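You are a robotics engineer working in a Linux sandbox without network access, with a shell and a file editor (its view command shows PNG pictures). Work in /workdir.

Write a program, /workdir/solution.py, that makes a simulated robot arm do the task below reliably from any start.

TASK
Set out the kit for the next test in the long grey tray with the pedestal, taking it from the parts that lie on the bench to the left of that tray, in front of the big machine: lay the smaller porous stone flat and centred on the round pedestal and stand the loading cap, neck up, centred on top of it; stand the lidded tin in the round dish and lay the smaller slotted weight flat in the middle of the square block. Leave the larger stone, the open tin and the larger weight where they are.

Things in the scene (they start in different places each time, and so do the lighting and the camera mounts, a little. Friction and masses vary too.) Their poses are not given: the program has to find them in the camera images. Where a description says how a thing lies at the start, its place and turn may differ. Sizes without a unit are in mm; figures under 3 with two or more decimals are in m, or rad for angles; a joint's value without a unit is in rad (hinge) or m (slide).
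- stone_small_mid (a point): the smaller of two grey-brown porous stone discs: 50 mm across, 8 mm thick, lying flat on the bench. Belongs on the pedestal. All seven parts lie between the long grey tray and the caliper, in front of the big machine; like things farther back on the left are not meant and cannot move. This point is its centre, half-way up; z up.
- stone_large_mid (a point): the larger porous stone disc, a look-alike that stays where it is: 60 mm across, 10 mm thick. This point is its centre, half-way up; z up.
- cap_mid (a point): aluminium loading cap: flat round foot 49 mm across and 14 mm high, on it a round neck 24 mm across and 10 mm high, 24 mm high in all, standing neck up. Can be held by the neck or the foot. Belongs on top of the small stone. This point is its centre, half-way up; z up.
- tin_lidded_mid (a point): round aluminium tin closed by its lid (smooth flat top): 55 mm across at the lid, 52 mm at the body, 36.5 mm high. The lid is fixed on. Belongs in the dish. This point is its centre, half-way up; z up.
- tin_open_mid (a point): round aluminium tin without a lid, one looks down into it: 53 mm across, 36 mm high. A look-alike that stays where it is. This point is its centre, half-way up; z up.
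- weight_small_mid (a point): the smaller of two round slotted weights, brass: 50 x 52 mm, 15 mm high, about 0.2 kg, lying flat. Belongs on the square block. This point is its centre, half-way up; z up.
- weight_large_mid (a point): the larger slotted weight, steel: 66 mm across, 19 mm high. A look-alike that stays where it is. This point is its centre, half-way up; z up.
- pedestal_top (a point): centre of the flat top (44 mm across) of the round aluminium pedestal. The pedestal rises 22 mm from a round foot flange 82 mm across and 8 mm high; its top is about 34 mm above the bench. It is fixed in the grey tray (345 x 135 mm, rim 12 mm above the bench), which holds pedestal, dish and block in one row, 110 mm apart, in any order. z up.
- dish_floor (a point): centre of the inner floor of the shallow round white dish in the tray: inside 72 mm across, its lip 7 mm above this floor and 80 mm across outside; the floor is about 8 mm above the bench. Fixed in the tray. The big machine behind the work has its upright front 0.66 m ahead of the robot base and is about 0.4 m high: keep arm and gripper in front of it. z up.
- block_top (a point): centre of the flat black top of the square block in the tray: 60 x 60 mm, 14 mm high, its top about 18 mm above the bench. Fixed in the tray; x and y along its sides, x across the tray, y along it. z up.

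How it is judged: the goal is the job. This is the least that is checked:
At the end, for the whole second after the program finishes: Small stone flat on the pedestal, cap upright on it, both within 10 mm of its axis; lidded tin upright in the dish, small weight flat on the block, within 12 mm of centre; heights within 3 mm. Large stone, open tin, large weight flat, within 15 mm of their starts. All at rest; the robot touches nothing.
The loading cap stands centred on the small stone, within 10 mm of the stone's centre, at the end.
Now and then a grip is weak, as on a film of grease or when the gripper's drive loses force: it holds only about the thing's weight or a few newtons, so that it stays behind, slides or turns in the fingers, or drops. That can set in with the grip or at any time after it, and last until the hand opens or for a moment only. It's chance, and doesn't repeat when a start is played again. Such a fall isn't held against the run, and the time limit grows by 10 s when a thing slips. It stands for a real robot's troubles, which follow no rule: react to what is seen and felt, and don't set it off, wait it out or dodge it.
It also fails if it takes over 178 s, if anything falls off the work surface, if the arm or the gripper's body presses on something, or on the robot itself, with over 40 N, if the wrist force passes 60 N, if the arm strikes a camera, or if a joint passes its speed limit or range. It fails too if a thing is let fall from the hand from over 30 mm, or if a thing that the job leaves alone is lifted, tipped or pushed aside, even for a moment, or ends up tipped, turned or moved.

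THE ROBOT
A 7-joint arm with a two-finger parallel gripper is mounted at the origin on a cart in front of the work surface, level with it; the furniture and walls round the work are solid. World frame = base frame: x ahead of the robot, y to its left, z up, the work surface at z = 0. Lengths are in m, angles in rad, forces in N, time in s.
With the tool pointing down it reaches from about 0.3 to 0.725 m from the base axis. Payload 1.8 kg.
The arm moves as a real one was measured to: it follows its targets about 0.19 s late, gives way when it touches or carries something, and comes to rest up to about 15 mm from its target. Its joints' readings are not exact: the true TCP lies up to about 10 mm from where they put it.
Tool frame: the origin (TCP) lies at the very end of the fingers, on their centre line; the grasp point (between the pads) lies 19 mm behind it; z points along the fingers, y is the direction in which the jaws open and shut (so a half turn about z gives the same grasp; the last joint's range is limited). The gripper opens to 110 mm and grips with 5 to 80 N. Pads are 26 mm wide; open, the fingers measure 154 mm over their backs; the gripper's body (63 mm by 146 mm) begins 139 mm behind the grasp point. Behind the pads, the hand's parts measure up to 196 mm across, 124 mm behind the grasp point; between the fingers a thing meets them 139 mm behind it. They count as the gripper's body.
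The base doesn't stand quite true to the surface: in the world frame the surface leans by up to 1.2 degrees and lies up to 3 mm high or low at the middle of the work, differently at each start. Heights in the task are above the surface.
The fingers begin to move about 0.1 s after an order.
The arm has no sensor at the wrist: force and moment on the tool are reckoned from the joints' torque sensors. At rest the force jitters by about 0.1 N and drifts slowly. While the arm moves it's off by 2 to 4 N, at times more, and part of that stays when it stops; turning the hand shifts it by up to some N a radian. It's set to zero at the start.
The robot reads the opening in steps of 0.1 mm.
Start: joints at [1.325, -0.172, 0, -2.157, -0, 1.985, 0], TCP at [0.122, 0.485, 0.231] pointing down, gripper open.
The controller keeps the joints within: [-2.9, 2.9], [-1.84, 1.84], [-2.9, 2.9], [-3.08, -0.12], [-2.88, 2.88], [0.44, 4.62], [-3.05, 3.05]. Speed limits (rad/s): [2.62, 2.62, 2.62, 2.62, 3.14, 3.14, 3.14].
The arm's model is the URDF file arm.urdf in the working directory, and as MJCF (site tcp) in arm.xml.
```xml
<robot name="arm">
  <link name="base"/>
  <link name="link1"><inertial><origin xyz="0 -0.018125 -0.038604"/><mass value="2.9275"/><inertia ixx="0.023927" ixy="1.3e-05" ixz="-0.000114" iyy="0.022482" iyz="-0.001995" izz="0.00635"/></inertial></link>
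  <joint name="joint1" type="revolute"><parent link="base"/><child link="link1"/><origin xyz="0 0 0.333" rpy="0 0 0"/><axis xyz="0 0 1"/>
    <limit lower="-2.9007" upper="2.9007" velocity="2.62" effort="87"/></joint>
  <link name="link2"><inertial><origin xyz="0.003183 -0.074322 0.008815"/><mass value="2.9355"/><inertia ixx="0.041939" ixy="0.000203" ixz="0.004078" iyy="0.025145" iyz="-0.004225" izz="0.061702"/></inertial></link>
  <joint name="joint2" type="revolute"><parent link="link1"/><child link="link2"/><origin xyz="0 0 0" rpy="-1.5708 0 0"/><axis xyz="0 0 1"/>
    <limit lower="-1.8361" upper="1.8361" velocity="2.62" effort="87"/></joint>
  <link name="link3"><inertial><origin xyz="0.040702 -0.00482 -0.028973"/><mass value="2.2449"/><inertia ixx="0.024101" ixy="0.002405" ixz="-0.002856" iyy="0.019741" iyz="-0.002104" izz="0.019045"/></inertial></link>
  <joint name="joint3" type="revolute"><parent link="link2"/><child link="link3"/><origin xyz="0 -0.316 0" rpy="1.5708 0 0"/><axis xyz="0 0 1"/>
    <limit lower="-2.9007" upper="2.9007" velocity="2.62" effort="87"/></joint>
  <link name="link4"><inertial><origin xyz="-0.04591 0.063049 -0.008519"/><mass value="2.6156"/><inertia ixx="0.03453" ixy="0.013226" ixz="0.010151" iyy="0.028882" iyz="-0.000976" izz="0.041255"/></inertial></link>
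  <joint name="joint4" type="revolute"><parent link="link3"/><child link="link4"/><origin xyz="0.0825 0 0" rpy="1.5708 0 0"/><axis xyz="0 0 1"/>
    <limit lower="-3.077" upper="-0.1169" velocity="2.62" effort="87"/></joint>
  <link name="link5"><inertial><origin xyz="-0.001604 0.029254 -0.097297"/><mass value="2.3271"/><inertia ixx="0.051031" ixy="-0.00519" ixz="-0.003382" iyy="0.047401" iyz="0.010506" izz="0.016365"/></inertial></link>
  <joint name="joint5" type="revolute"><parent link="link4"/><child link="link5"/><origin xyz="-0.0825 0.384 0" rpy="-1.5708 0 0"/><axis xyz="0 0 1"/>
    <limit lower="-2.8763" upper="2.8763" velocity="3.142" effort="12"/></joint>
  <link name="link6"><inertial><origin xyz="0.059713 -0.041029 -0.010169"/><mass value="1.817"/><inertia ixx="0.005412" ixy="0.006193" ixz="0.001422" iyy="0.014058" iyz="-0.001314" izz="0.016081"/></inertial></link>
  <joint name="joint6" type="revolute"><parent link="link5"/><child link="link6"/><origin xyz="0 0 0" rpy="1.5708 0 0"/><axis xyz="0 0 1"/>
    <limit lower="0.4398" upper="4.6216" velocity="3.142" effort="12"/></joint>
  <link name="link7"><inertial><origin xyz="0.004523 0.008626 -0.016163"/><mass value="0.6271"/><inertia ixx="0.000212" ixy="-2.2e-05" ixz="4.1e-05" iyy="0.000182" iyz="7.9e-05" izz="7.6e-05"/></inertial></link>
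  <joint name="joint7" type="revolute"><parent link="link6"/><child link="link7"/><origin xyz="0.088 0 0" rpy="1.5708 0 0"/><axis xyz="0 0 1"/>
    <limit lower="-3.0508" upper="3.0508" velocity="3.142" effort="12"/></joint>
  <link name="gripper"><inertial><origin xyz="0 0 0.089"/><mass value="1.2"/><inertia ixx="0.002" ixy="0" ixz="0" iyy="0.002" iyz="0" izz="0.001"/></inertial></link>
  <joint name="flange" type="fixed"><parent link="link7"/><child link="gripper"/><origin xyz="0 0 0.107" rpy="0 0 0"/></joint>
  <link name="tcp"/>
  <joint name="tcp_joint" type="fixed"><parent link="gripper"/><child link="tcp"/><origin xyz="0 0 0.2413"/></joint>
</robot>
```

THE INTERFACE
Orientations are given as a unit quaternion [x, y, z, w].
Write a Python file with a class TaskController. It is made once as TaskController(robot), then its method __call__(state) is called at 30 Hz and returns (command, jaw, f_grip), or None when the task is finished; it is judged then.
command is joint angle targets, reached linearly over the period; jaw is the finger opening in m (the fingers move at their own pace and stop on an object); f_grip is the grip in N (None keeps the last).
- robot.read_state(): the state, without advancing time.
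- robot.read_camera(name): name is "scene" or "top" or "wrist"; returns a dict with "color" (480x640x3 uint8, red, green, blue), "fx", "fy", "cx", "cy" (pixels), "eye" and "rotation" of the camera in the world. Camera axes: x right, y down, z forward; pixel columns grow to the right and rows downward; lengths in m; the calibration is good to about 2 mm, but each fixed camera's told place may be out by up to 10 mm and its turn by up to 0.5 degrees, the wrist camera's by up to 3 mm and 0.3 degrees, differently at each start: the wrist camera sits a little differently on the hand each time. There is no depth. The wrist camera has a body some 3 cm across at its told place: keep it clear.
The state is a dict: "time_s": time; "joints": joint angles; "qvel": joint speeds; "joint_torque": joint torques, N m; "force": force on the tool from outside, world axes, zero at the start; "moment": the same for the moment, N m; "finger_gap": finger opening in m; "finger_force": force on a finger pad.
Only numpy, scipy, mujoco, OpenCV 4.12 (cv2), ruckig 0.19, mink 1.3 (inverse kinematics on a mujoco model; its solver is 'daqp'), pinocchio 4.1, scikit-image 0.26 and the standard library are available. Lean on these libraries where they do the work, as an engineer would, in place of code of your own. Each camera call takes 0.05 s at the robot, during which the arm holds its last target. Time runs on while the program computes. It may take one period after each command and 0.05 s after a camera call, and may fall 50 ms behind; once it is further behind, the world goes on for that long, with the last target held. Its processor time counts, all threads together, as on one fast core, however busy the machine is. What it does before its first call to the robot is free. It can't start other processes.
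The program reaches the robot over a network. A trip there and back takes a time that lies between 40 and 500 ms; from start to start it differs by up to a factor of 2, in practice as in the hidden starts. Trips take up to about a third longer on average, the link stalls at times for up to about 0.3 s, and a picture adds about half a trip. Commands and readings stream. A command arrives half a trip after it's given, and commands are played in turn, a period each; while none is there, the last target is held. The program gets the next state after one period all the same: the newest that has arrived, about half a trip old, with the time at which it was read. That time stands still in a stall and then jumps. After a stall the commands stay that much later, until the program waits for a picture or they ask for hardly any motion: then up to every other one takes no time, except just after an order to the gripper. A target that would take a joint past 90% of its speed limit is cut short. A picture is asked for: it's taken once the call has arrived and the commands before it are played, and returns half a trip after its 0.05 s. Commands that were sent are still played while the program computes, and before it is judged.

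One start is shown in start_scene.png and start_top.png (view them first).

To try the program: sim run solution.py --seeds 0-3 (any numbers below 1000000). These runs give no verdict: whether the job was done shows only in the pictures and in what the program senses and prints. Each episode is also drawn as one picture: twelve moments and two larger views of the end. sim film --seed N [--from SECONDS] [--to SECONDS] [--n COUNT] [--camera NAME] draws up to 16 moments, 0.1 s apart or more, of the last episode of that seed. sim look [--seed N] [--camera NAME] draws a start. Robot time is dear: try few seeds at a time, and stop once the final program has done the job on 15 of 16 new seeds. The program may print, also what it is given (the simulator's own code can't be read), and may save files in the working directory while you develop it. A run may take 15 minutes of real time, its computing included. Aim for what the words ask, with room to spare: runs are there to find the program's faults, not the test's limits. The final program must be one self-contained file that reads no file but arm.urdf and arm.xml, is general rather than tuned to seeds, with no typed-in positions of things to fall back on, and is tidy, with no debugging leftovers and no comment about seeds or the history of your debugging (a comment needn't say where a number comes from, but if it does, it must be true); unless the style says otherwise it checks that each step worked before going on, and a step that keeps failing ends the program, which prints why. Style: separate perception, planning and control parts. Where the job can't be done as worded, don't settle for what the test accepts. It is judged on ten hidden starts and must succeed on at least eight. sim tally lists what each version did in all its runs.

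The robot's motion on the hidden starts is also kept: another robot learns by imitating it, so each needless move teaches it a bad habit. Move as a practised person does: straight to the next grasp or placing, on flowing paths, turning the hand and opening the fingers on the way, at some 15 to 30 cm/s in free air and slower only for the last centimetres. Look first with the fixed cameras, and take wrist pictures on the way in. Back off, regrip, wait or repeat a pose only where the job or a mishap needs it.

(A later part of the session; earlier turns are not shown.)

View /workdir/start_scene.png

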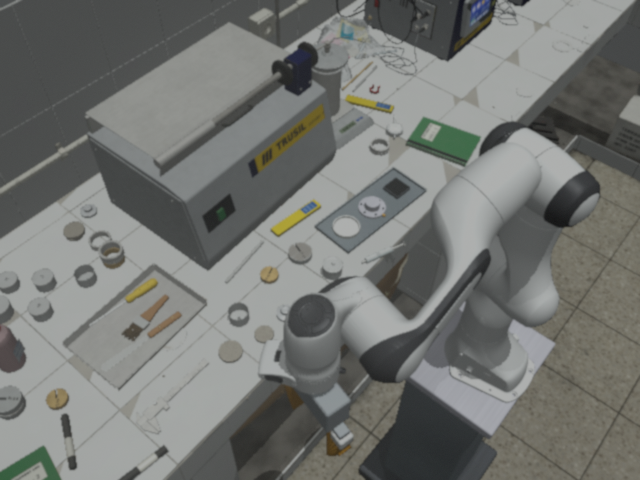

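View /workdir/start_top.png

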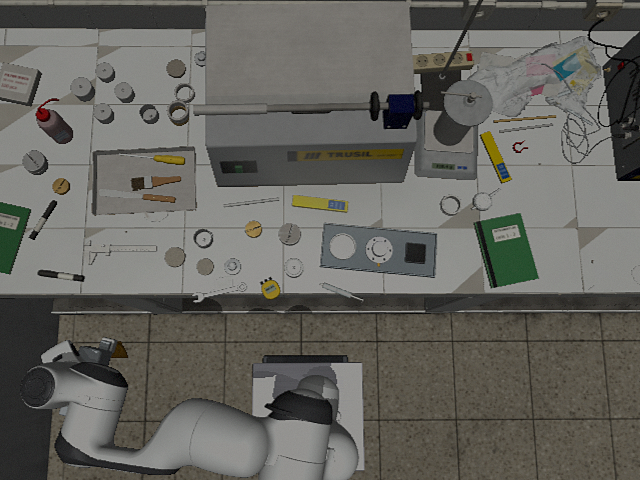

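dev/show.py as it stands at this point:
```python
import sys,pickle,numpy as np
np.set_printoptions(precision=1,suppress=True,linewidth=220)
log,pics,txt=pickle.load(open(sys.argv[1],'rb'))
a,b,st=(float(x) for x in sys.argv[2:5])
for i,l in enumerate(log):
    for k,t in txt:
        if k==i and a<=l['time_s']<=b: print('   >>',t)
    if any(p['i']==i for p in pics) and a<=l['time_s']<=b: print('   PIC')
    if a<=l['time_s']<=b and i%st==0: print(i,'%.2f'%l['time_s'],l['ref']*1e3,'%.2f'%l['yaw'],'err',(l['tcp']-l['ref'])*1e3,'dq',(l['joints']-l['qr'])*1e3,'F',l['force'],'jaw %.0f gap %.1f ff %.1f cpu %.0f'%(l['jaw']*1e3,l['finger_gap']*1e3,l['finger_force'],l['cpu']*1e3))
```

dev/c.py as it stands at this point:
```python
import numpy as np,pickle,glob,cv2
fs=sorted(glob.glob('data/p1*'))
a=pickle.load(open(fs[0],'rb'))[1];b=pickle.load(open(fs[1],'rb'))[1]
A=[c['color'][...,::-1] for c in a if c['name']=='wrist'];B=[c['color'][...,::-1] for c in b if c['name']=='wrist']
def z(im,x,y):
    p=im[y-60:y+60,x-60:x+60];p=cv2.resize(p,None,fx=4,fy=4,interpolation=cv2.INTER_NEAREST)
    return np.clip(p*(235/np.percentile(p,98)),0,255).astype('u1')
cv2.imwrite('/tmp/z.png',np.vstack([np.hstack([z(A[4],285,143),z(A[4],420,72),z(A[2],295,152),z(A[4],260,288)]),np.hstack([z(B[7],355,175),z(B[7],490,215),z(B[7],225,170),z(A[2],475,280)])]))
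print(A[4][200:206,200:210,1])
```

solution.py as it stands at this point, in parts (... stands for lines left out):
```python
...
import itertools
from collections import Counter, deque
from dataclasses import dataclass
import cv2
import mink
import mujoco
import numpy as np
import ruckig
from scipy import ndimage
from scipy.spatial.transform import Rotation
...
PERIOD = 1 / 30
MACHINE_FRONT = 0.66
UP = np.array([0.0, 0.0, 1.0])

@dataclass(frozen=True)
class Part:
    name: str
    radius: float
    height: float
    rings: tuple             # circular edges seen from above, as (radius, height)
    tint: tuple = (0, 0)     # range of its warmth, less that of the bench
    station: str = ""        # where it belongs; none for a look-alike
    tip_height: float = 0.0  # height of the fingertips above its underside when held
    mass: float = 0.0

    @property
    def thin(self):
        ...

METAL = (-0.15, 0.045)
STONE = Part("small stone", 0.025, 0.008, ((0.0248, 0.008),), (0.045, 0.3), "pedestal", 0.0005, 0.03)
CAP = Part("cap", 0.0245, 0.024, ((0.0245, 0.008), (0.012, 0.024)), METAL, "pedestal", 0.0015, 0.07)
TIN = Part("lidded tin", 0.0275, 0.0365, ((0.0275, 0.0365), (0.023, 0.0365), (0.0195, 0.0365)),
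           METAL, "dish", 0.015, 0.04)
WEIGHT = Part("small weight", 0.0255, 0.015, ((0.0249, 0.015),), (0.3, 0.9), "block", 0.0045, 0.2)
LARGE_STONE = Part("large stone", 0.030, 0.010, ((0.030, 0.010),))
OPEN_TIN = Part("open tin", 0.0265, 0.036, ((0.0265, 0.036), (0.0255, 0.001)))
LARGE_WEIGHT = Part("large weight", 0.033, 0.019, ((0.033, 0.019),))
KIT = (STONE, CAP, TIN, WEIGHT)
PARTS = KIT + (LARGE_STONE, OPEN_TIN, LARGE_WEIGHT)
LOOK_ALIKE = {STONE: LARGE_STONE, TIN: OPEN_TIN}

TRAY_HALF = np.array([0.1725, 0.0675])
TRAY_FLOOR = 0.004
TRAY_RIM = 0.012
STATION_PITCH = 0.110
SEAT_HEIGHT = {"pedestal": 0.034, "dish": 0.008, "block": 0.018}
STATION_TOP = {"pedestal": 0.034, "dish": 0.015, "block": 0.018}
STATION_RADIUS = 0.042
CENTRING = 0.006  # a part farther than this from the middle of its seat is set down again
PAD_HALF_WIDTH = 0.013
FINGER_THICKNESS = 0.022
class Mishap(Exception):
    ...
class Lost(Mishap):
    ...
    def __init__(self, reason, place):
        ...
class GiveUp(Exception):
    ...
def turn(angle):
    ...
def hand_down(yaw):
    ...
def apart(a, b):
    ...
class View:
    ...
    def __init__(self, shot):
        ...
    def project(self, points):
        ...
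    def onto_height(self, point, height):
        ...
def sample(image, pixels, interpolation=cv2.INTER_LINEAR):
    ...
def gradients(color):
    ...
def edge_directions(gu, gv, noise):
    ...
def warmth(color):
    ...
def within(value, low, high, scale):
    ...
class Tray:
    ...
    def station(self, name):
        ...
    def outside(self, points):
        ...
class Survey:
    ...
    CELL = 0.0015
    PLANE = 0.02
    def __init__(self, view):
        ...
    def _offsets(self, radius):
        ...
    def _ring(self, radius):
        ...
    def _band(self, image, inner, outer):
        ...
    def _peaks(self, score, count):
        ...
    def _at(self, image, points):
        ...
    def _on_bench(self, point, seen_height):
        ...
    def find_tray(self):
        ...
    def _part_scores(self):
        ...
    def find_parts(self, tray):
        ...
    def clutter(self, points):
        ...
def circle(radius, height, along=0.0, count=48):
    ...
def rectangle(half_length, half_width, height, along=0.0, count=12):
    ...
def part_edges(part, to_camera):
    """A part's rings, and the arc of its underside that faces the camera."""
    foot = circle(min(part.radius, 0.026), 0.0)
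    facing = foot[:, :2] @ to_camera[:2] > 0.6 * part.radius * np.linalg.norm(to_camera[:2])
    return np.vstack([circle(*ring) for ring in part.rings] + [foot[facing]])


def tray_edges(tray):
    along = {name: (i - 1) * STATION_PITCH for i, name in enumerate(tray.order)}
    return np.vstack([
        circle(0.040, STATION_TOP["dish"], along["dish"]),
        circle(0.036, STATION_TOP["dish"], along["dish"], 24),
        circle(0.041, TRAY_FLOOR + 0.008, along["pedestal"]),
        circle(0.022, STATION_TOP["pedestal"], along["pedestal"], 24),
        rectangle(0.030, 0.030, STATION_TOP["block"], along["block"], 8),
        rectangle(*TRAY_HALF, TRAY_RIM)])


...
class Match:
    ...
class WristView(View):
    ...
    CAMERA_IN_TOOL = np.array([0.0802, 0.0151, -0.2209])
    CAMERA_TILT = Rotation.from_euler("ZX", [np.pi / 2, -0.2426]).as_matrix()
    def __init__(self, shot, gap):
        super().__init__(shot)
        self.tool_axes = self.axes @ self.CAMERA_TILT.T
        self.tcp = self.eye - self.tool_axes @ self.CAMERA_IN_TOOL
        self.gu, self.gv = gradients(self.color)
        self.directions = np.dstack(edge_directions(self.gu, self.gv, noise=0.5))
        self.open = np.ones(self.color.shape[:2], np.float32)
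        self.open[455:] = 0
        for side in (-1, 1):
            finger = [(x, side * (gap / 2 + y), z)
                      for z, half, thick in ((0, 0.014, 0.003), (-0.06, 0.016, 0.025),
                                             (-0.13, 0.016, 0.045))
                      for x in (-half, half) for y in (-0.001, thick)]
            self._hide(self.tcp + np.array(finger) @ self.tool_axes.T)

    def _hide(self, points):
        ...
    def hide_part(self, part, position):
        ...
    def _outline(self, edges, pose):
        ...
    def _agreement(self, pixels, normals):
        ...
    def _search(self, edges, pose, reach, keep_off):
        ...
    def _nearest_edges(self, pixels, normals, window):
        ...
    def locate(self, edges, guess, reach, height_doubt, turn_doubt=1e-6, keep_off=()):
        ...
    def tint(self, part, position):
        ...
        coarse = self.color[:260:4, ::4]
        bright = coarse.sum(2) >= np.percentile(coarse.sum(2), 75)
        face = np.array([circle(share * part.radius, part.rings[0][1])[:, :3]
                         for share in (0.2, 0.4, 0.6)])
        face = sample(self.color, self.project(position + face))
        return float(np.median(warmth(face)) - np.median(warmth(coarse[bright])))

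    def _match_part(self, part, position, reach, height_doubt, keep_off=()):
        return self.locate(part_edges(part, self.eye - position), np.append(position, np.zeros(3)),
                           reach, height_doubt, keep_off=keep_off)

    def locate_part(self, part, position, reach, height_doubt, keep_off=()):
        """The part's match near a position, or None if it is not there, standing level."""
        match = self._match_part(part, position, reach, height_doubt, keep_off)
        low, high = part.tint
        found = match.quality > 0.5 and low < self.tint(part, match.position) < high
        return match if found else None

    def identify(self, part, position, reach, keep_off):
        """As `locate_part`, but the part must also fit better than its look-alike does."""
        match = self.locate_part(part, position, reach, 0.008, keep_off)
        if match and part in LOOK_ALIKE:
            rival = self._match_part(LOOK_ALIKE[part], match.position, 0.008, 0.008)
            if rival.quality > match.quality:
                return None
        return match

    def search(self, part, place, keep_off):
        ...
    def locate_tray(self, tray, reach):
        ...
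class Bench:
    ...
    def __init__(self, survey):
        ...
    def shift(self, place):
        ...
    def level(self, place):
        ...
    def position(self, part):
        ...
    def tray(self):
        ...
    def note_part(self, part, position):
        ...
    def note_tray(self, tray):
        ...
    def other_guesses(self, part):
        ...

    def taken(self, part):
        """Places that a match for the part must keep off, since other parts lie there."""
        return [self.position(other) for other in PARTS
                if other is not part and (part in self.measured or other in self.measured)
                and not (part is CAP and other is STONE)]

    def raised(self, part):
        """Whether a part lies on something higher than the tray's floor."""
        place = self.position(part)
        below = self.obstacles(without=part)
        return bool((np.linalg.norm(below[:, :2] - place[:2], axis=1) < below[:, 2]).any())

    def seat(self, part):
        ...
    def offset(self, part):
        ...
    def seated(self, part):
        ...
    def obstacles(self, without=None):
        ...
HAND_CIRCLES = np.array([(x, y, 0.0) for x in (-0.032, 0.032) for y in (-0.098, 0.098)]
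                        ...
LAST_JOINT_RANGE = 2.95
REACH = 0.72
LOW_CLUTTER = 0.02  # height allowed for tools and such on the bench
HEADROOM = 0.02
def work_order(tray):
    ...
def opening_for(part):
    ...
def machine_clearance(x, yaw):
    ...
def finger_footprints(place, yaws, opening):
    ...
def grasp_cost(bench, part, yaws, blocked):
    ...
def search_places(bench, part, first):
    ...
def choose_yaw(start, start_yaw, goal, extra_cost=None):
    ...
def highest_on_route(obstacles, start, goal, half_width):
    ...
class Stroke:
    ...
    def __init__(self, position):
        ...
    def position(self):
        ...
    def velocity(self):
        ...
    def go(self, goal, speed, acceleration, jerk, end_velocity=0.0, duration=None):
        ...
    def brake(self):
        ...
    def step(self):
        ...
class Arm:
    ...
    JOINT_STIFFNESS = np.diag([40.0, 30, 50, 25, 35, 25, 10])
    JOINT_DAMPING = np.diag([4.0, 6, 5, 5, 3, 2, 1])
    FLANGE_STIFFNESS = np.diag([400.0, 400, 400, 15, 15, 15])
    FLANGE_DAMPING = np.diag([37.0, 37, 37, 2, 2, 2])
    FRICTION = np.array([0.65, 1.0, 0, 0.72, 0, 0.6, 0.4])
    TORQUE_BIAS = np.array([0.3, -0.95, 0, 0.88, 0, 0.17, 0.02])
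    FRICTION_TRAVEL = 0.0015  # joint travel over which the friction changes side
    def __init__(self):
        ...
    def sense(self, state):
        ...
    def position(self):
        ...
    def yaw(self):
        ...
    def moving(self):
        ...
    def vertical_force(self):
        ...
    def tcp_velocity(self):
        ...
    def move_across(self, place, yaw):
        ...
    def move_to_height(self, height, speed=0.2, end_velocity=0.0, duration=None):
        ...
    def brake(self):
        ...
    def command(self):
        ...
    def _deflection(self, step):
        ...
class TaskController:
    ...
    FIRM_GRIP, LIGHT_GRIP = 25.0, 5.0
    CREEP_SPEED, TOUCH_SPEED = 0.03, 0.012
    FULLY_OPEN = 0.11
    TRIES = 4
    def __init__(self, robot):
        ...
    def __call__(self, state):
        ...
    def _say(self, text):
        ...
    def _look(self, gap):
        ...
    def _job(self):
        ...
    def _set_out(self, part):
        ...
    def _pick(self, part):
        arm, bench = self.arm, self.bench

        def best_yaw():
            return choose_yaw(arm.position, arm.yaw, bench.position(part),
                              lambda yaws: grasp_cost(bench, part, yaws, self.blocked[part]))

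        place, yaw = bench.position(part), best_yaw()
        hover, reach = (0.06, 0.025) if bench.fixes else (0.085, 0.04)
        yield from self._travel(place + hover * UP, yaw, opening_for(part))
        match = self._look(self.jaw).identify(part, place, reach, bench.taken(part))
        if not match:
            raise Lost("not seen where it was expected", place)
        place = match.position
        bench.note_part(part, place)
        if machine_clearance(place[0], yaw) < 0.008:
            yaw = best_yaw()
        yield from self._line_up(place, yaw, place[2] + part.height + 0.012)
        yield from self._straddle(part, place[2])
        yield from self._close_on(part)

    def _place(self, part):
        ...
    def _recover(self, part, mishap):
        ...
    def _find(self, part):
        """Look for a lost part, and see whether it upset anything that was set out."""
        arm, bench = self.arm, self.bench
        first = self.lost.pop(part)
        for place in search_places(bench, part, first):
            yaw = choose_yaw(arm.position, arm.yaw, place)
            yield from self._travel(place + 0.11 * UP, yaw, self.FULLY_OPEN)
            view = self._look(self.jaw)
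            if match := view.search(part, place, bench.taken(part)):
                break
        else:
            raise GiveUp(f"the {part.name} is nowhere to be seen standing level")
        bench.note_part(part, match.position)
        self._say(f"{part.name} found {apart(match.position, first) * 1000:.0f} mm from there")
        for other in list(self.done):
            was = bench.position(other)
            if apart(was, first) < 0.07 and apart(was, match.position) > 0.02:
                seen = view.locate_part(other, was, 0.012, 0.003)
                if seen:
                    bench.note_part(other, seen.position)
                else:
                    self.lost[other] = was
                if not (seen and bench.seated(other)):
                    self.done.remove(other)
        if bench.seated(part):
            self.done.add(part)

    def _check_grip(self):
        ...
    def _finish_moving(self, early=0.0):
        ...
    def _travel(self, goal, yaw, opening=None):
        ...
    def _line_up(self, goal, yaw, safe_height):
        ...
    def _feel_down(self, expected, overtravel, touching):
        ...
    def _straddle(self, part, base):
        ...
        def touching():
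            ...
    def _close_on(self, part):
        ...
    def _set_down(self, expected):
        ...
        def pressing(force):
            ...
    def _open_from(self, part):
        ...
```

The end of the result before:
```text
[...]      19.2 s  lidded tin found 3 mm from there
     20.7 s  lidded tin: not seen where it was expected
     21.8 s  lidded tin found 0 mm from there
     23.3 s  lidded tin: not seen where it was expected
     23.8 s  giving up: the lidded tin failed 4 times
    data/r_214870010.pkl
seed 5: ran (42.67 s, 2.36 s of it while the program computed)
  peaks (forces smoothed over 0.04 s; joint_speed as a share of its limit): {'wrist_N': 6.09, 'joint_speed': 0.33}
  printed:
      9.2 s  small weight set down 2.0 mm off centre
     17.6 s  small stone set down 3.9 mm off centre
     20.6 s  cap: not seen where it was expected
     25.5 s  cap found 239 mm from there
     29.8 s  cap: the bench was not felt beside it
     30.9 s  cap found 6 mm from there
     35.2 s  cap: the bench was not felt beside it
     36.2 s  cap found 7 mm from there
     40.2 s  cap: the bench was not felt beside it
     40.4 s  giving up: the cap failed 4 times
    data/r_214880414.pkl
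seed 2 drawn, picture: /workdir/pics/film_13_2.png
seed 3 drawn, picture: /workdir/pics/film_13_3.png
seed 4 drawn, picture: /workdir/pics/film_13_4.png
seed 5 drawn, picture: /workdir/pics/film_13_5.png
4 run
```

```bash
cd /workdir; cat > dev/full.py <<'E'
import sys,pickle;sys.path.insert(0,'.')
from solution import *
np.set_printoptions(precision=3,suppress=True,linewidth=220)
T=[]
for arg in sys.argv[1:]:
  f,ix=arg.split(':');log,pics,txt=pickle.load(open(f,'rb'))
  for n in eval(ix+','):
    c=pics[n];im=c['color'][...,::-1].copy();im=np.clip(im*(235/np.percentile(im,98)),0,255).astype('u1')
    if c['name']=='wrist':
      v=WristView(c,c['gap']);print(n,c['by'][1],c['part'],[(p,round(q,2)) for e,a,k,p,h,q in c['calls']])
      for e,a,k,p,h,q in c['calls']:
        for u in v._outline(e,np.append(p,h))[1][::2]: im[int(np.clip(u[1]+.5,0,479)),int(np.clip(u[0]+.5,0,639))]=(0,0,255)
    else:
      v=View(c);b=Bench(Survey(v))
      im=cv2.resize(im[150:330,130:370],(640,480),interpolation=cv2.INTER_CUBIC)
      for p in PARTS:
        u=(v.project(b.position(p)+p.height*UP)-[130,150])*640/240;cv2.putText(im,p.name,tuple(u.astype(int)),0,.5,(0,0,255));print(p.name,np.array(b.candidates[p])[:,:2].tolist().__repr__()[:0],np.array(b.candidates[p])[:,:2].ravel())
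    T.append(im)
T+=[T[0]*0]*(-len(T)%3)
cv2.imwrite('/tmp/z.png',np.vstack([np.hstack(T[i:i+3]) for i in range(0,len(T),3)]))
E
python dev/full.py data/r_214870010.pkl:0,1,2 data/r_214880414.pkl:0,7,8,9,10,11; python dev/show.py data/r_214892059.pkl 35.2 37.2 2 | cut -c1-70,110-
```

View /tmp/z.png

```text
small stone  [0.437 0.069 0.42  0.418 0.44  0.273 0.562 0.164]
cap  [0.563 0.326 0.441 0.267 0.458 0.172 0.483 0.608]
lidded tin  [0.455 0.176 0.427 0.261 0.561 0.334 0.561 0.389]
small weight  [0.523 0.079 0.439 0.27  0.351 0.111 0.436 0.069]
large stone  [0.426 0.413 0.436 0.269 0.556 0.17  0.438 0.064]
open tin  [0.433 0.269 0.454 0.175 0.558 0.335 0.519 0.078]
large weight  [0.551 0.169 0.438 0.271 0.423 0.409 0.459 0.174]
1 _pick lidded tin [(array([0.475, 0.172, 0.005]), 0.74)]
2 _find lidded tin [(array([0.475, 0.171, 0.005]), 0.75), (array([0.461, 0.262, 0.02 ]), 0.71), (array([0.463, 0.26 , 0.034]), 0.67), (array([0.475, 0.172, 0.005]), 0.75), (array([0.461, 0.261, 0.022]), 0.68), (array([0.452, 0.267, 0.002]), 0.92), (array([0.463, 0.26 , 0.032]), 0.64), (array([0.454, 0.262, 0.022]), 0.69)]
small stone  [ 0.438  0.033  0.544  0.157  0.435  0.29   0.582 -0.087]
cap  [0.514 0.275 0.426 0.288 0.521 0.052 0.493 0.605]
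lidded tin  [0.52  0.044 0.422 0.274 0.516 0.276 0.566 0.46 ]
small weight  [0.436 0.201 0.361 0.106 0.43  0.279 0.437 0.033]
large stone  [0.553 0.158 0.431 0.285 0.437 0.04  0.423 0.411]
open tin  [0.425 0.276 0.517 0.042 0.502 0.259 0.433 0.198]
large weight  [0.422 0.408 0.432 0.286 0.513 0.273 0.524 0.045]
7 _pick cap [(array([0.521, 0.27 , 0.003]), 0.82)]
8 _find cap [(array([0.522, 0.271, 0.002]), 0.72), (array([0.525, 0.272, 0.015]), 0.76), (array([0.526, 0.273, 0.017]), 0.76), (array([0.522, 0.27 , 0.002]), 0.71), (array([0.524, 0.271, 0.01 ]), 0.75), (array([0.524, 0.271, 0.011]), 0.75)]
9 _find cap [(array([0.522, 0.274, 0.013]), 0.82), (array([0.522, 0.274, 0.015]), 0.82), (array([0.522, 0.275, 0.017]), 0.82), (array([0.523, 0.274, 0.013]), 0.83), (array([0.523, 0.274, 0.013]), 0.83), (array([0.522, 0.274, 0.014]), 0.84)]
10 _find cap [(array([0.533, 0.037, 0.013]), 0.56), (array([0.536, 0.039, 0.023]), 0.57), (array([0.537, 0.04 , 0.028]), 0.57), (array([0.536, 0.039, 0.022]), 0.57), (array([0.536, 0.04 , 0.025]), 0.58), (array([0.536, 0.04 , 0.026]), 0.58)]
11 _pick cap [(array([0.531, 0.041, 0.029]), 0.53)]
934 35.20 [566.6  49.4   7.7] 2.57 err [-0.2 -0.6 37.6] dq [  1.1 -69.1  1.2 -0.2] jaw 71 gap 71.0 ff 0.0 cpu 0
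936 35.27 [566.6  49.4   4.9] 2.57 err [-0.6 -0.7 29.6] dq [  1.1 -55.6  0.5 -0.3] jaw 71 gap 71.0 ff 0.0 cpu 0
938 35.33 [566.6  49.4   4.3] 2.57 err [-0.9 -0.7 20.8] dq [  1.1 -39.9  0.4 -1. ] jaw 71 gap 71.0 ff 0.0 cpu 0
940 35.40 [566.6  49.4   4.3] 2.57 err [-1.  -0.7  9.9] dq [  1.1 -19.7 -1.4 -2.4] jaw 31 gap 71.0 ff 0.0 cpu 0
942 35.45 [566.6  49.4   4.3] 2.57 err [-1.  -0.7  4.2] dq [  1.1  -7.  -0.9 -2.1] jaw 31 gap 71.0 ff 0.0 cpu 0
944 35.53 [566.6  49.4   4.3] 2.57 err [-0.6 -0.7 -0.4] dq [ 1.1  1.5  6.7] jaw 31 gap 71.0 ff 5.0 cpu 1
946 35.59 [566.6  49.4   4.3] 2.57 err [ 0.  -0.6  0.6] dq [ 1.1 -0.2 -0.1] jaw 31 gap 71.0 ff 0.0 cpu 0
948 35.65 [566.6  49.4   4.3] 2.57 err [ 0.8 -0.5  1.1] dq [ 1.1 -0.9 -0.3] jaw 31 gap 71.0 ff 0.0 cpu 0
950 35.72 [566.6  49.4   4.3] 2.57 err [ 0.7 -0.6  0.9] dq [ 1.1 -0.5 -1. ] jaw 31 gap 64.2 ff 0.0 cpu 0
952 35.78 [566.6  49.4   4.3] 2.57 err [ 0.6 -0.6  0.7] dq [ 1.1 -0.1  1.6] jaw 31 gap 46.2 ff 24.9 cpu 0
954 35.87 [566.6  49.4   4.6] 2.57 err [ 0.6 -0.6  0.4] dq [ 1.1  0.5  0.8] jaw 31 gap 46.2 ff 25.0 cpu 0
956 35.90 [566.6  49.4   6.7] 2.57 err [ 0.6 -0.6 -1.7] dq [ 1.1  4.6  0.6] jaw 31 gap 46.2 ff 25.0 cpu 0
958 35.99 [566.6  49.4  12. ] 2.57 err [ 0.6 -0.6 -7. ] dq [ 1.1 15.  -0.4] jaw 31 gap 46.5 ff 8.7 cpu 0
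960 36.07 [566.5  49.2  20.3] 2.57 err [  0.7  -0.3 -15.3] dq [ 1.5 31.6 -0.4] jaw 31 gap 46.6 ff 7.9 cpu 0
962 36.12 [566.   47.5  29.8] 2.57 err [  1.2   1.4 -24.9] dq [ 4.5 50.6 -0.4] jaw 31 gap 46.6 ff 7.8 cpu 0
964 36.17 [564.7  42.9  38.9] 2.57 err [  2.7   6.  -33.6] dq [12.4 70.5 -2.4] jaw 31 gap 46.6 ff 7.8 cpu 0
966 36.27 [562.8  34.8  45.7] 2.57 err [  4.6  14.1 -36.2] dq [26.4 80.1 -3. ] jaw 31 gap 46.3 ff 7.8 cpu 0
968 36.33 [560.8  23.1  49.1] 2.56 err [  6.7  25.8 -33.1] dq [46.9 80.1 -2.7] jaw 31 gap 44.5 ff 7.6 cpu 0
   >> small weight: it slipped from the fingers
970 36.39 [558.9   8.2  50. ] 2.56 err [  9.7  40.5 -23.5] dq [72.9 68.5 -1.3] jaw 71 gap 34.6 ff 0.0 cpu 0
972 36.46 [557.1  -8.7  50. ] 2.56 err [ 11.5  54.9 -12.3] dq [98.9 50.3  1.2] jaw 71 gap 31.8 ff 0.0 cpu 0
974 36.53 [555.6 -26.3  50. ] 2.56 err [11.8 65.  -1.5] dq [117.5  29.1  1.4  1.5] jaw 71 gap 31.2 ff 0.0 cpu 0
976 36.59 [554.3 -42.9  50. ] 2.56 err [11.6 72.2  3.6] dq [131.1  15.1  0.5  0.9] jaw 71 gap 31.1 ff 0.0 cpu 0
978 36.67 [553.2 -57.2  50. ] 2.56 err [ 9.9 70.   5.4] dq [128.1   4. 0.6 2. ] jaw 71 gap 34.0 ff 0.0 cpu 0
980 36.73 [552.3 -68.2  50. ] 2.55 err [ 7.4 63.3  3.7] dq [116.9   0. 1.1 0.3] jaw 71 gap 53.9 ff 0.0 cpu 0
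982 36.80 [551.7 -75.6  50. ] 2.55 err [ 5.5 52.2  1.6] dq [97.6 -0.6 -0.7] jaw 71 gap 66.7 ff 0.0 cpu 0
984 36.87 [551.2 -79.5  50. ] 2.55 err [ 3.8 38.3  0.4] dq [73.  -0.9 -1.1] jaw 71 gap 70.0 ff 0.0 cpu 0
986 36.92 [551.  -80.8  50. ] 2.55 err [ 2.8 27.7  0.2] dq [53.9 -0.8 -0.7] jaw 71 gap 70.6 ff 0.0 cpu 0
988 36.99 [551.  -80.9  50. ] 2.55 err [ 1.3 13.7  0.2] dq [28.5 -0.7 -0. ] jaw 71 gap 70.9 ff 0.0 cpu 0
990 37.06 [551.  -80.7  50.1] 2.55 err [0.2 5.1 0.2] dq [13.  -0.7 -3.2] jaw 110 gap 71.0 ff 0.0 cpu 0
992 37.12 [551.6 -79.   51. ] 2.56 err [-0.9 -1.2 -0.8] dq [ 1.5  0.4  0. ] jaw 110 gap 71.0 ff 0.0 cpu 0
994 37.20 [552.8 -74.4  54.6] 2.57 err [-2.3 -7.2 -4.4] dq [-9.6  5.3  ] jaw 110 gap 71.0 ff 0.0 cpu 0
```

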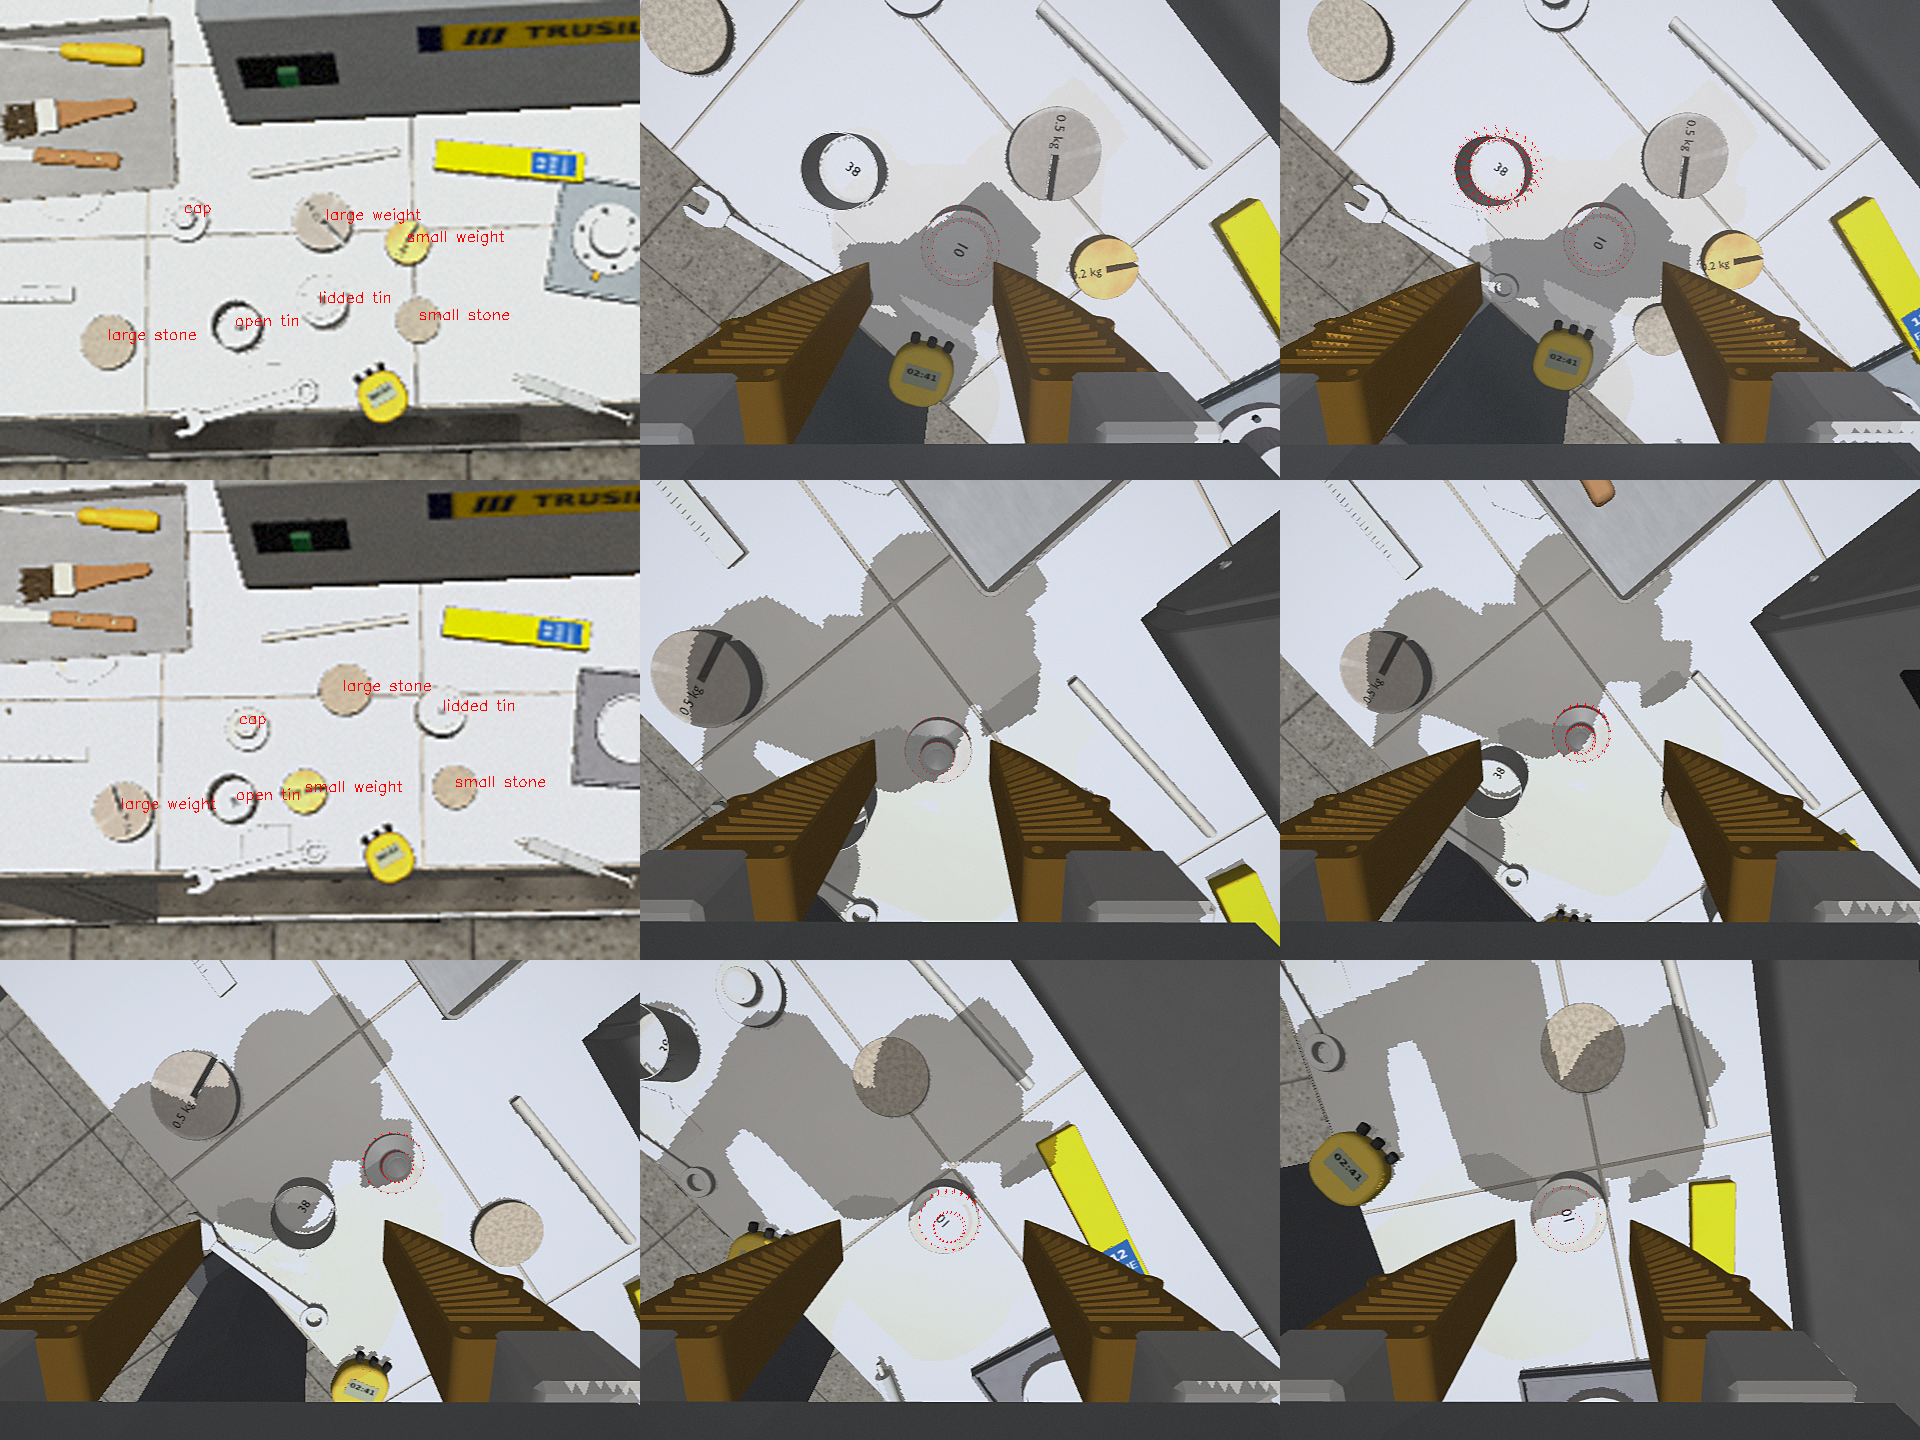

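```bash
cd /workdir; python - <<'E'
s=open('solution.py').read()
def rep(a,b,n=1):
    global s
    assert s.count(a)>=1,a
    s=s.replace(a,b)
def block(start,end,new):
    global s
    a=s.index(start);b=s.index(end,a) if end else len(s);s=s[:a]+new+s[b:]
rep('tint: tuple = (0, 0)     # range of its warmth, less that of the bench','finish: str = "metal"    # or "grainy" or "brass"')
block('METAL = ','LARGE_STONE =','''STONE = Part("small stone", 0.025, 0.008, ((0.0248, 0.008),), "grainy", "pedestal", 0.0005, 0.03)
CAP = Part("cap", 0.0245, 0.024, ((0.0245, 0.008), (0.012, 0.024)),
           "metal", "pedestal", 0.0015, 0.07)
TIN = Part("lidded tin", 0.0275, 0.0365, ((0.0275, 0.0365), (0.023, 0.0365), (0.0195, 0.0365)),
           "metal", "dish", 0.015, 0.04)
WEIGHT = Part("small weight", 0.0255, 0.015, ((0.0249, 0.015),), "brass", "block", 0.006, 0.2)
''')
rep('self.open[455:] = 0','self.open[435:] = 0')
block('    def tint(','    def _match_part','''    def _finish(self, part, position):
        """What the top face of a part at this position is like."""
        face = np.array([circle(share * part.radius, part.rings[0][1])[:, :3]
                         for share in (0.3, 0.4, 0.5, 0.6, 0.7)])
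        pixels = self.project(position + face)
        color = sample(self.color, pixels)
        slope = np.hypot(sample(self.gu, pixels).mean(2), sample(self.gv, pixels).mean(2))
        bench = self.color[:260:4, ::4]
        bench = bench[bench.sum(2) >= np.percentile(bench.sum(2), 75)]
        self.dbg = np.median(slope / (color.mean(2) + 1)), np.median(warmth(color)) - np.median(warmth(bench))
        if np.median(warmth(color)) - np.median(warmth(bench)) > 0.33:
            return "brass"
        return "grainy" if np.median(slope / (color.mean(2) + 1)) > 0.012 else "metal"

    def _weakest_ring(self, part, position):
        outlines = [self._outline(circle(*ring), level_pose(position)) for ring in part.rings]
        return min(self._agreement(pixels[None], normals)[0] for _, pixels, normals in outlines)

''')
block('    def _match_part','    def identify','''    def _match_part(self, part, position, reach, height_doubt, keep_off=()):
        return self.locate(part_edges(part, self.eye - position), level_pose(position),
                           reach, height_doubt, keep_off=keep_off)

    def locate_part(self, part, position, reach, height_doubt, keep_off=()):
        """The part's match near a position, or None if it is not there, standing level."""
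        match = self._match_part(part, position, reach, height_doubt, keep_off)
        found = (match.quality > 0.5 and self._weakest_ring(part, match.position) > 0.3
                 and part.finish in ("metal", self._finish(part, match.position)))
        return match if found else None

''')
rep('''def tray_edges''','''def level_pose(position):
    return np.append(position, np.zeros(3))


def tray_edges''')
block('    def taken','    def raised','''    def taken(self, part, place):
        """Where other parts lie. The survey may have misnamed the one at `place`."""
        return [self.position(other) for other in PARTS
                if other is not part and (part, other) != (CAP, STONE)
                and (part in self.measured or other in self.measured
                     or apart(self.position(other), place) > 0.03)]

''')
rep('bench.taken(part)','bench.taken(part, place)')
open('solution.py','w').write(s)
E
cat > dev/conf.py <<'E'
import sys,pickle;sys.path.insert(0,'.')
from solution import *
import re,collections
np.set_printoptions(precision=2,suppress=True,linewidth=220)
Q=collections.defaultdict(list)
def rec(key,v,k,m):
    v._finish(k,m.position)
    riv=m.quality-v._match_part(LOOK_ALIKE[k],m.position,.008,.008).quality if k in LOOK_ALIKE and key[1] not in('held','set') else 1
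    ok=v.locate_part(k,m.position,.002,.001) is not None and riv>0
    Q[key].append((m.quality,v._weakest_ring(k,m.position),v.dbg[0]*100,v.dbg[1],riv,ok))
verbose='-v' in sys.argv
for f in [a for a in sys.argv[1:] if a!='-v']:
  log,pics,txt=pickle.load(open(f,'rb'))
  b=Bench(Survey(View(pics[0])));gone=set();byname={p.name:p for p in KIT}
  if verbose: print(f)
  for n,c in enumerate(pics[1:],1):
    v=WristView(c,c['gap'] if log[c['i']-1]['held'] else log[c['i']-1]['jaw']);part=byname[c['part']]
    nxt=pics[n+1]['i'] if n+1<len(pics) else len(log)
    L=log[c['i']:nxt]
    if c['by'][1]=='_find': break
    if c['by'][1]=='_pick':
        m=v._match_part(part,b.position(part),.04,.008)
        b.note_part(part,m.position)
        if verbose and any(l['finger_force']>1 and l['finger_gap']>.062 for l in L): print(' pick',part.name,'%.1f'%(1e3*(min(l['tcp'][2] for l in L)-m.position[2])))
        for o in PARTS:
            if o in gone: continue
            u=v.project(b.position(o)+.01*UP)
            if not(50<u[0]<590 and 50<u[1]<400) or v.open[int(u[1]),int(u[0])]==0: continue
            for k in KIT:
                rec((k.name,o.name+('*' if o is part else '')),v,k,v._match_part(k,b.position(o),.025,.008))
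        gone.add(part)
    elif log[c['i']-1]['held']:
        p=v.tcp-part.tip_height*UP;h=v._match_part(part,p,.012,.001);rec((part.name,'held'),v,part,h);v.hide_part(part,h.position)
        old=b.seat(part);t=v.locate_tray(b.tray,.025);b.note_tray(t);seat=b.seat(part)
        if verbose: print(' place',part.name,'%.1f'%(1e3*(min(l['tcp'][2] for l in L)-seat[2]-part.tip_height)),'hand',(h.position-v.tcp)@v.tool_axes*1e3,end=' ')
        hp=h.position-v.tcp
    else:
        p=b.seat(part);h=v._match_part(part,p,.015,.002);rec((part.name,'set'),v,part,h)
        v.hide_part(part,h.position);t=v.locate_tray(b.tray,.006)
        if verbose and t:
            p2=p+t.station(part.station)-b.tray.station(part.station);h2=WristView(c,log[c['i']-1]['jaw'])._match_part(part,p2,.015,.0003)
            print('  set',(h.position-p)@v.tool_axes*1e3,'handerr',(v.tcp+hp-p)@v.tool_axes*1e3,'traymove',(p2-p)@v.tool_axes*1e3,'samepic',(h2.position-p2)@v.tool_axes*1e3)
        b.note_part(part,h.position)
for k in sorted(Q):
    a=np.array(Q[k],float);true=k[1].startswith(k[0]) or k[1] in('held','set')
    if true or a[:,5].any() or '-a' in sys.argv or (k[0]=='small stone'): print('%-13s %-14s'%k,len(a),'ok',int(a[:,5].sum()),*['%s %.2f..%.2f'%(n,a[:,i].min(),a[:,i].max()) for i,n in enumerate(['q','ring','grain','tint','riv'])])
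E
python dev/conf.py -v data/r_2148*.pkl data/r_2144*.pkl
```

```text
data/r_214870010.pkl
data/r_214878209.pkl
 pick small stone -1.6
 place small stone 2.5 hand [ 1.34 -0.64  0.08]   set [-3.42 -0.69  0.21] handerr [-1.4  -0.47 -4.44] traymove [ 0.27 -0.48 -0.11] samepic [-3.6  -0.18  0.04]
 pick cap 1.2
 place cap 1.8 hand [ 3.65 -0.17  0.53]   set [-1.62 -2.44  0.24] handerr [ 0.42 -1.92 -3.27] traymove [ 0.57 -0.05  0.04] samepic [-2.19 -2.4   0.01]
 place lidded tin 0.8 hand [ 1.36 -0.95 14.47]   set [ 0.1  -0.24 -1.81] handerr [-0.18 -0.44 -2.79] traymove [0.25 0.13 0.1 ] samepic [-0.78 -0.57 -0.35]
 place small weight -1.0 hand [ 0.78 -1.11  6.12]   set [ 0.85 -0.85 -0.09] handerr [ 0.11 -0.97  0.52] traymove [ 0.36 -0.    0.92] samepic [ 0.08 -0.9  -0.06]
data/r_214880414.pkl
 place small weight 1.3 hand [ 0.41 -0.18  8.03]   set [-1.78 -0.81  1.73] handerr [-1.64 -0.79  0.17] traymove [ 1.02 -0.57  0.93] samepic [-2.55 -0.21  0.11]
 pick small stone 1.3
 place small stone 5.3 hand [2.58 0.54 0.95]   set [-3.87 -0.19  0.52] handerr [-0.58  0.32 -6.53] traymove [ 0.31 -0.73  0.79] samepic [-4.27  0.54  0.  ]
data/r_214892059.pkl
 place lidded tin -0.0 hand [ 1.05 -0.56 14.73]   set [-0.07 -0.53 -1.49] handerr [-1.29 -0.69 -1.26] traymove [ 0.73 -0.6  -0.14] samepic [-1.23 -0.04 -0.3 ]
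 pick small stone 4.6
 place small stone 5.9 hand [ 0.99 -0.73  2.19]   set [-0.77  1.21 -0.9 ] handerr [ 0.34  0.99 -5.74] traymove [ 0.47 -0.28 -0.96] samepic [-1.18  1.53 -0.01]
 pick cap 2.1
 place cap 5.4 hand [ 0.71 -0.44  2.49]   set [ 0.31 -2.86 -1.39] handerr [ 1.5  -2.75 -4.82] traymove [ 0.61 -0.27 -0.88] samepic [-0.45 -2.64 -0.07]
 pick small weight 4.1
data/r_214435702.pkl
 place lidded tin -1.6 hand [ 2.21 -0.55 13.64]   set [ 0.06 -1.04 -1.01] handerr [-1.23 -1.46 -0.39] traymove [ 0.88 -0.52  0.16] samepic [-1.2  -0.59 -0.26]
 pick small stone 4.2
 place small stone -1.9 hand [ 1.65 -0.69  1.29]   set [-3.62 -1.1   1.43] handerr [-1.38 -1.28  2.1 ] traymove [ 0.15 -0.68  0.54] samepic [-3.51 -0.4   0.1 ]
 pick cap 3.3
data/r_214438759.pkl
 place lidded tin 1.2 hand [ 1.49 -2.77 14.97]   set [-0.54 -0.25 -1.3 ] handerr [-1.08 -0.33 -1.95] traymove [-0.28 -0.89  1.69] samepic [-1.24  0.41 -0.51]
 pick small weight 2.4
 place small weight -1.8 hand [-2.98 -3.12  6.41]   set [-0.46  0.52  0.95] handerr [-0.99  0.6   1.92] traymove [ 0.27 -0.46 -0.25] samepic [-0.32  1.1   0.12]
 pick small stone -1.4
 place small stone 2.6 hand [-1.25 -3.04  2.5 ]   set [-2.95 -0.01  0.52] handerr [-2.56 -0.2  -1.73] traymove [ 0.12 -0.31  0.3 ] samepic [-3.01  0.28  0.04]
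 pick cap -3.1
 place cap 3.7 hand [ 0.89 -2.31  3.46]   set [-2.33 -0.    1.25] handerr [-0.95  0.56 -2.17] traymove [ 0.08 -0.48 -0.07] samepic [-2.05  0.58  0.11]
data/r_214440520.pkl
 pick small weight 3.1
 place small weight -0.7 hand [-0.73 -0.45  6.96]   set [-5.47 -1.55  1.06] handerr [-5.73 -1.69  1.43] traymove [ 0.69  0.07 -0.03] samepic [-5.78 -1.55  0.14]
 pick small stone 2.4
 place small stone 5.3 hand [ 1.16 -0.21  0.49]   set [-3.56 -0.99 -2.18] handerr [-1.68 -0.94 -6.48] traymove [-0.18 -0.17 -2.51] samepic [-3.25 -0.79 -0.01]
 pick cap 0.8
 place cap 4.6 hand [-0.74 -0.36  3.37]   set [-3.88 -1.62 -0.92] handerr [-3.21 -1.38 -2.98] traymove [ 0.37 -0.29  0.04] samepic [-4.56 -1.38 -0.08]
 place lidded tin 2.3 hand [ 1.42 -0.18 13.57]   set [ 0.57 -1.7  -3.82] handerr [ 0.44 -2.01 -4.44] traymove [ 0.27  0.07 -2.37] samepic [-0.15 -1.89 -0.33]
cap           cap            7 ok 7 q 0.73..0.85 ring 0.67..0.81 grain 0.97..2.90 tint -0.03..0.08 riv 1.00..1.00
cap           cap*           6 ok 6 q 0.67..0.83 ring 0.61..0.80 grain 0.67..1.97 tint -0.03..0.08 riv 1.00..1.00
cap           held           4 ok 4 q 0.70..0.84 ring 0.51..0.80 grain 0.56..2.77 tint -0.03..-0.02 riv 1.00..1.00
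cap           lidded tin*    6 ok 2 q 0.39..0.63 ring 0.07..0.34 grain 0.20..0.31 tint -0.01..0.05 riv 1.00..1.00
cap           open tin       14 ok 3 q 0.40..0.56 ring -0.14..0.44 grain 0.16..0.75 tint -0.01..0.10 riv 1.00..1.00
cap           set            4 ok 4 q 0.68..0.89 ring 0.48..0.85 grain 0.55..2.20 tint -0.04..-0.02 riv 1.00..1.00
lidded tin    held           5 ok 5 q 0.68..0.84 ring 0.44..0.75 grain 0.24..0.30 tint -0.01..0.00 riv 1.00..1.00
lidded tin    lidded tin     2 ok 1 q 0.67..0.69 ring 0.54..0.58 grain 0.29..0.32 tint 0.00..0.10 riv -0.01..0.01
lidded tin    lidded tin*    6 ok 6 q 0.58..0.86 ring 0.46..0.83 grain 0.20..0.34 tint -0.01..0.05 riv 0.00..0.12
lidded tin    set            5 ok 5 q 0.66..0.80 ring 0.49..0.67 grain 0.22..0.27 tint -0.01..0.00 riv 1.00..1.00
small stone   cap            7 ok 6 q 0.78..0.91 ring 0.73..0.89 grain 0.98..2.58 tint -0.03..0.08 riv 0.04..0.52
small stone   cap*           6 ok 4 q 0.74..0.86 ring 0.72..0.83 grain 0.64..1.90 tint -0.03..0.08 riv 0.31..0.45
small stone   held           6 ok 6 q 0.81..0.92 ring 0.89..0.94 grain 1.71..2.05 tint 0.08..0.21 riv 1.00..1.00
small stone   large stone    7 ok 0 q 0.46..0.57 ring 0.39..0.47 grain 1.79..2.12 tint 0.09..0.22 riv -0.44..-0.35
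small stone   large weight   10 ok 0 q 0.30..0.53 ring 0.23..0.44 grain 0.61..0.91 tint 0.02..0.16 riv -0.18..0.09
small stone   lidded tin     2 ok 0 q 0.72..0.72 ring 0.66..0.71 grain 0.28..0.33 tint 0.00..0.10 riv -0.11..-0.06
small stone   lidded tin*    6 ok 0 q 0.58..0.89 ring 0.54..0.88 grain 0.19..0.30 tint -0.01..0.05 riv -0.07..0.00
small stone   open tin       14 ok 0 q 0.53..0.92 ring 0.57..0.92 grain 0.16..1.04 tint -0.01..0.10 riv -0.10..0.30
small stone   set            6 ok 6 q 0.83..0.89 ring 0.79..0.91 grain 1.58..1.91 tint 0.08..0.21 riv 1.00..1.00
small stone   small stone    1 ok 1 q 0.93..0.93 ring 0.91..0.91 grain 1.76..1.76 tint 0.09..0.09 riv 0.45..0.45
small stone   small stone*   6 ok 6 q 0.87..0.95 ring 0.85..0.94 grain 1.66..1.88 tint 0.08..0.21 riv 0.42..0.54
small stone   small weight   2 ok 0 q 0.87..0.93 ring 0.85..0.93 grain 0.58..0.69 tint 0.50..0.56 riv 0.29..0.37
small stone   small weight*  5 ok 0 q 0.84..0.91 ring 0.82..0.90 grain 0.80..1.12 tint 0.45..0.64 riv 0.35..0.53
small weight  held           4 ok 4 q 0.84..0.94 ring 0.79..0.93 grain 0.68..0.73 tint 0.48..0.61 riv 1.00..1.00
small weight  open tin       14 ok 1 q 0.55..0.91 ring 0.62..0.92 grain 0.16..0.72 tint -0.01..0.36 riv 1.00..1.00
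small weight  set            4 ok 4 q 0.89..0.93 ring 0.87..0.92 grain 0.66..0.75 tint 0.48..0.58 riv 1.00..1.00
small weight  small weight   2 ok 2 q 0.87..0.88 ring 0.86..0.91 grain 0.55..0.71 tint 0.50..0.56 riv 1.00..1.00
small weight  small weight*  5 ok 5 q 0.83..0.90 ring 0.79..0.89 grain 0.81..1.14 tint 0.45..0.63 riv 1.00..1.00
```

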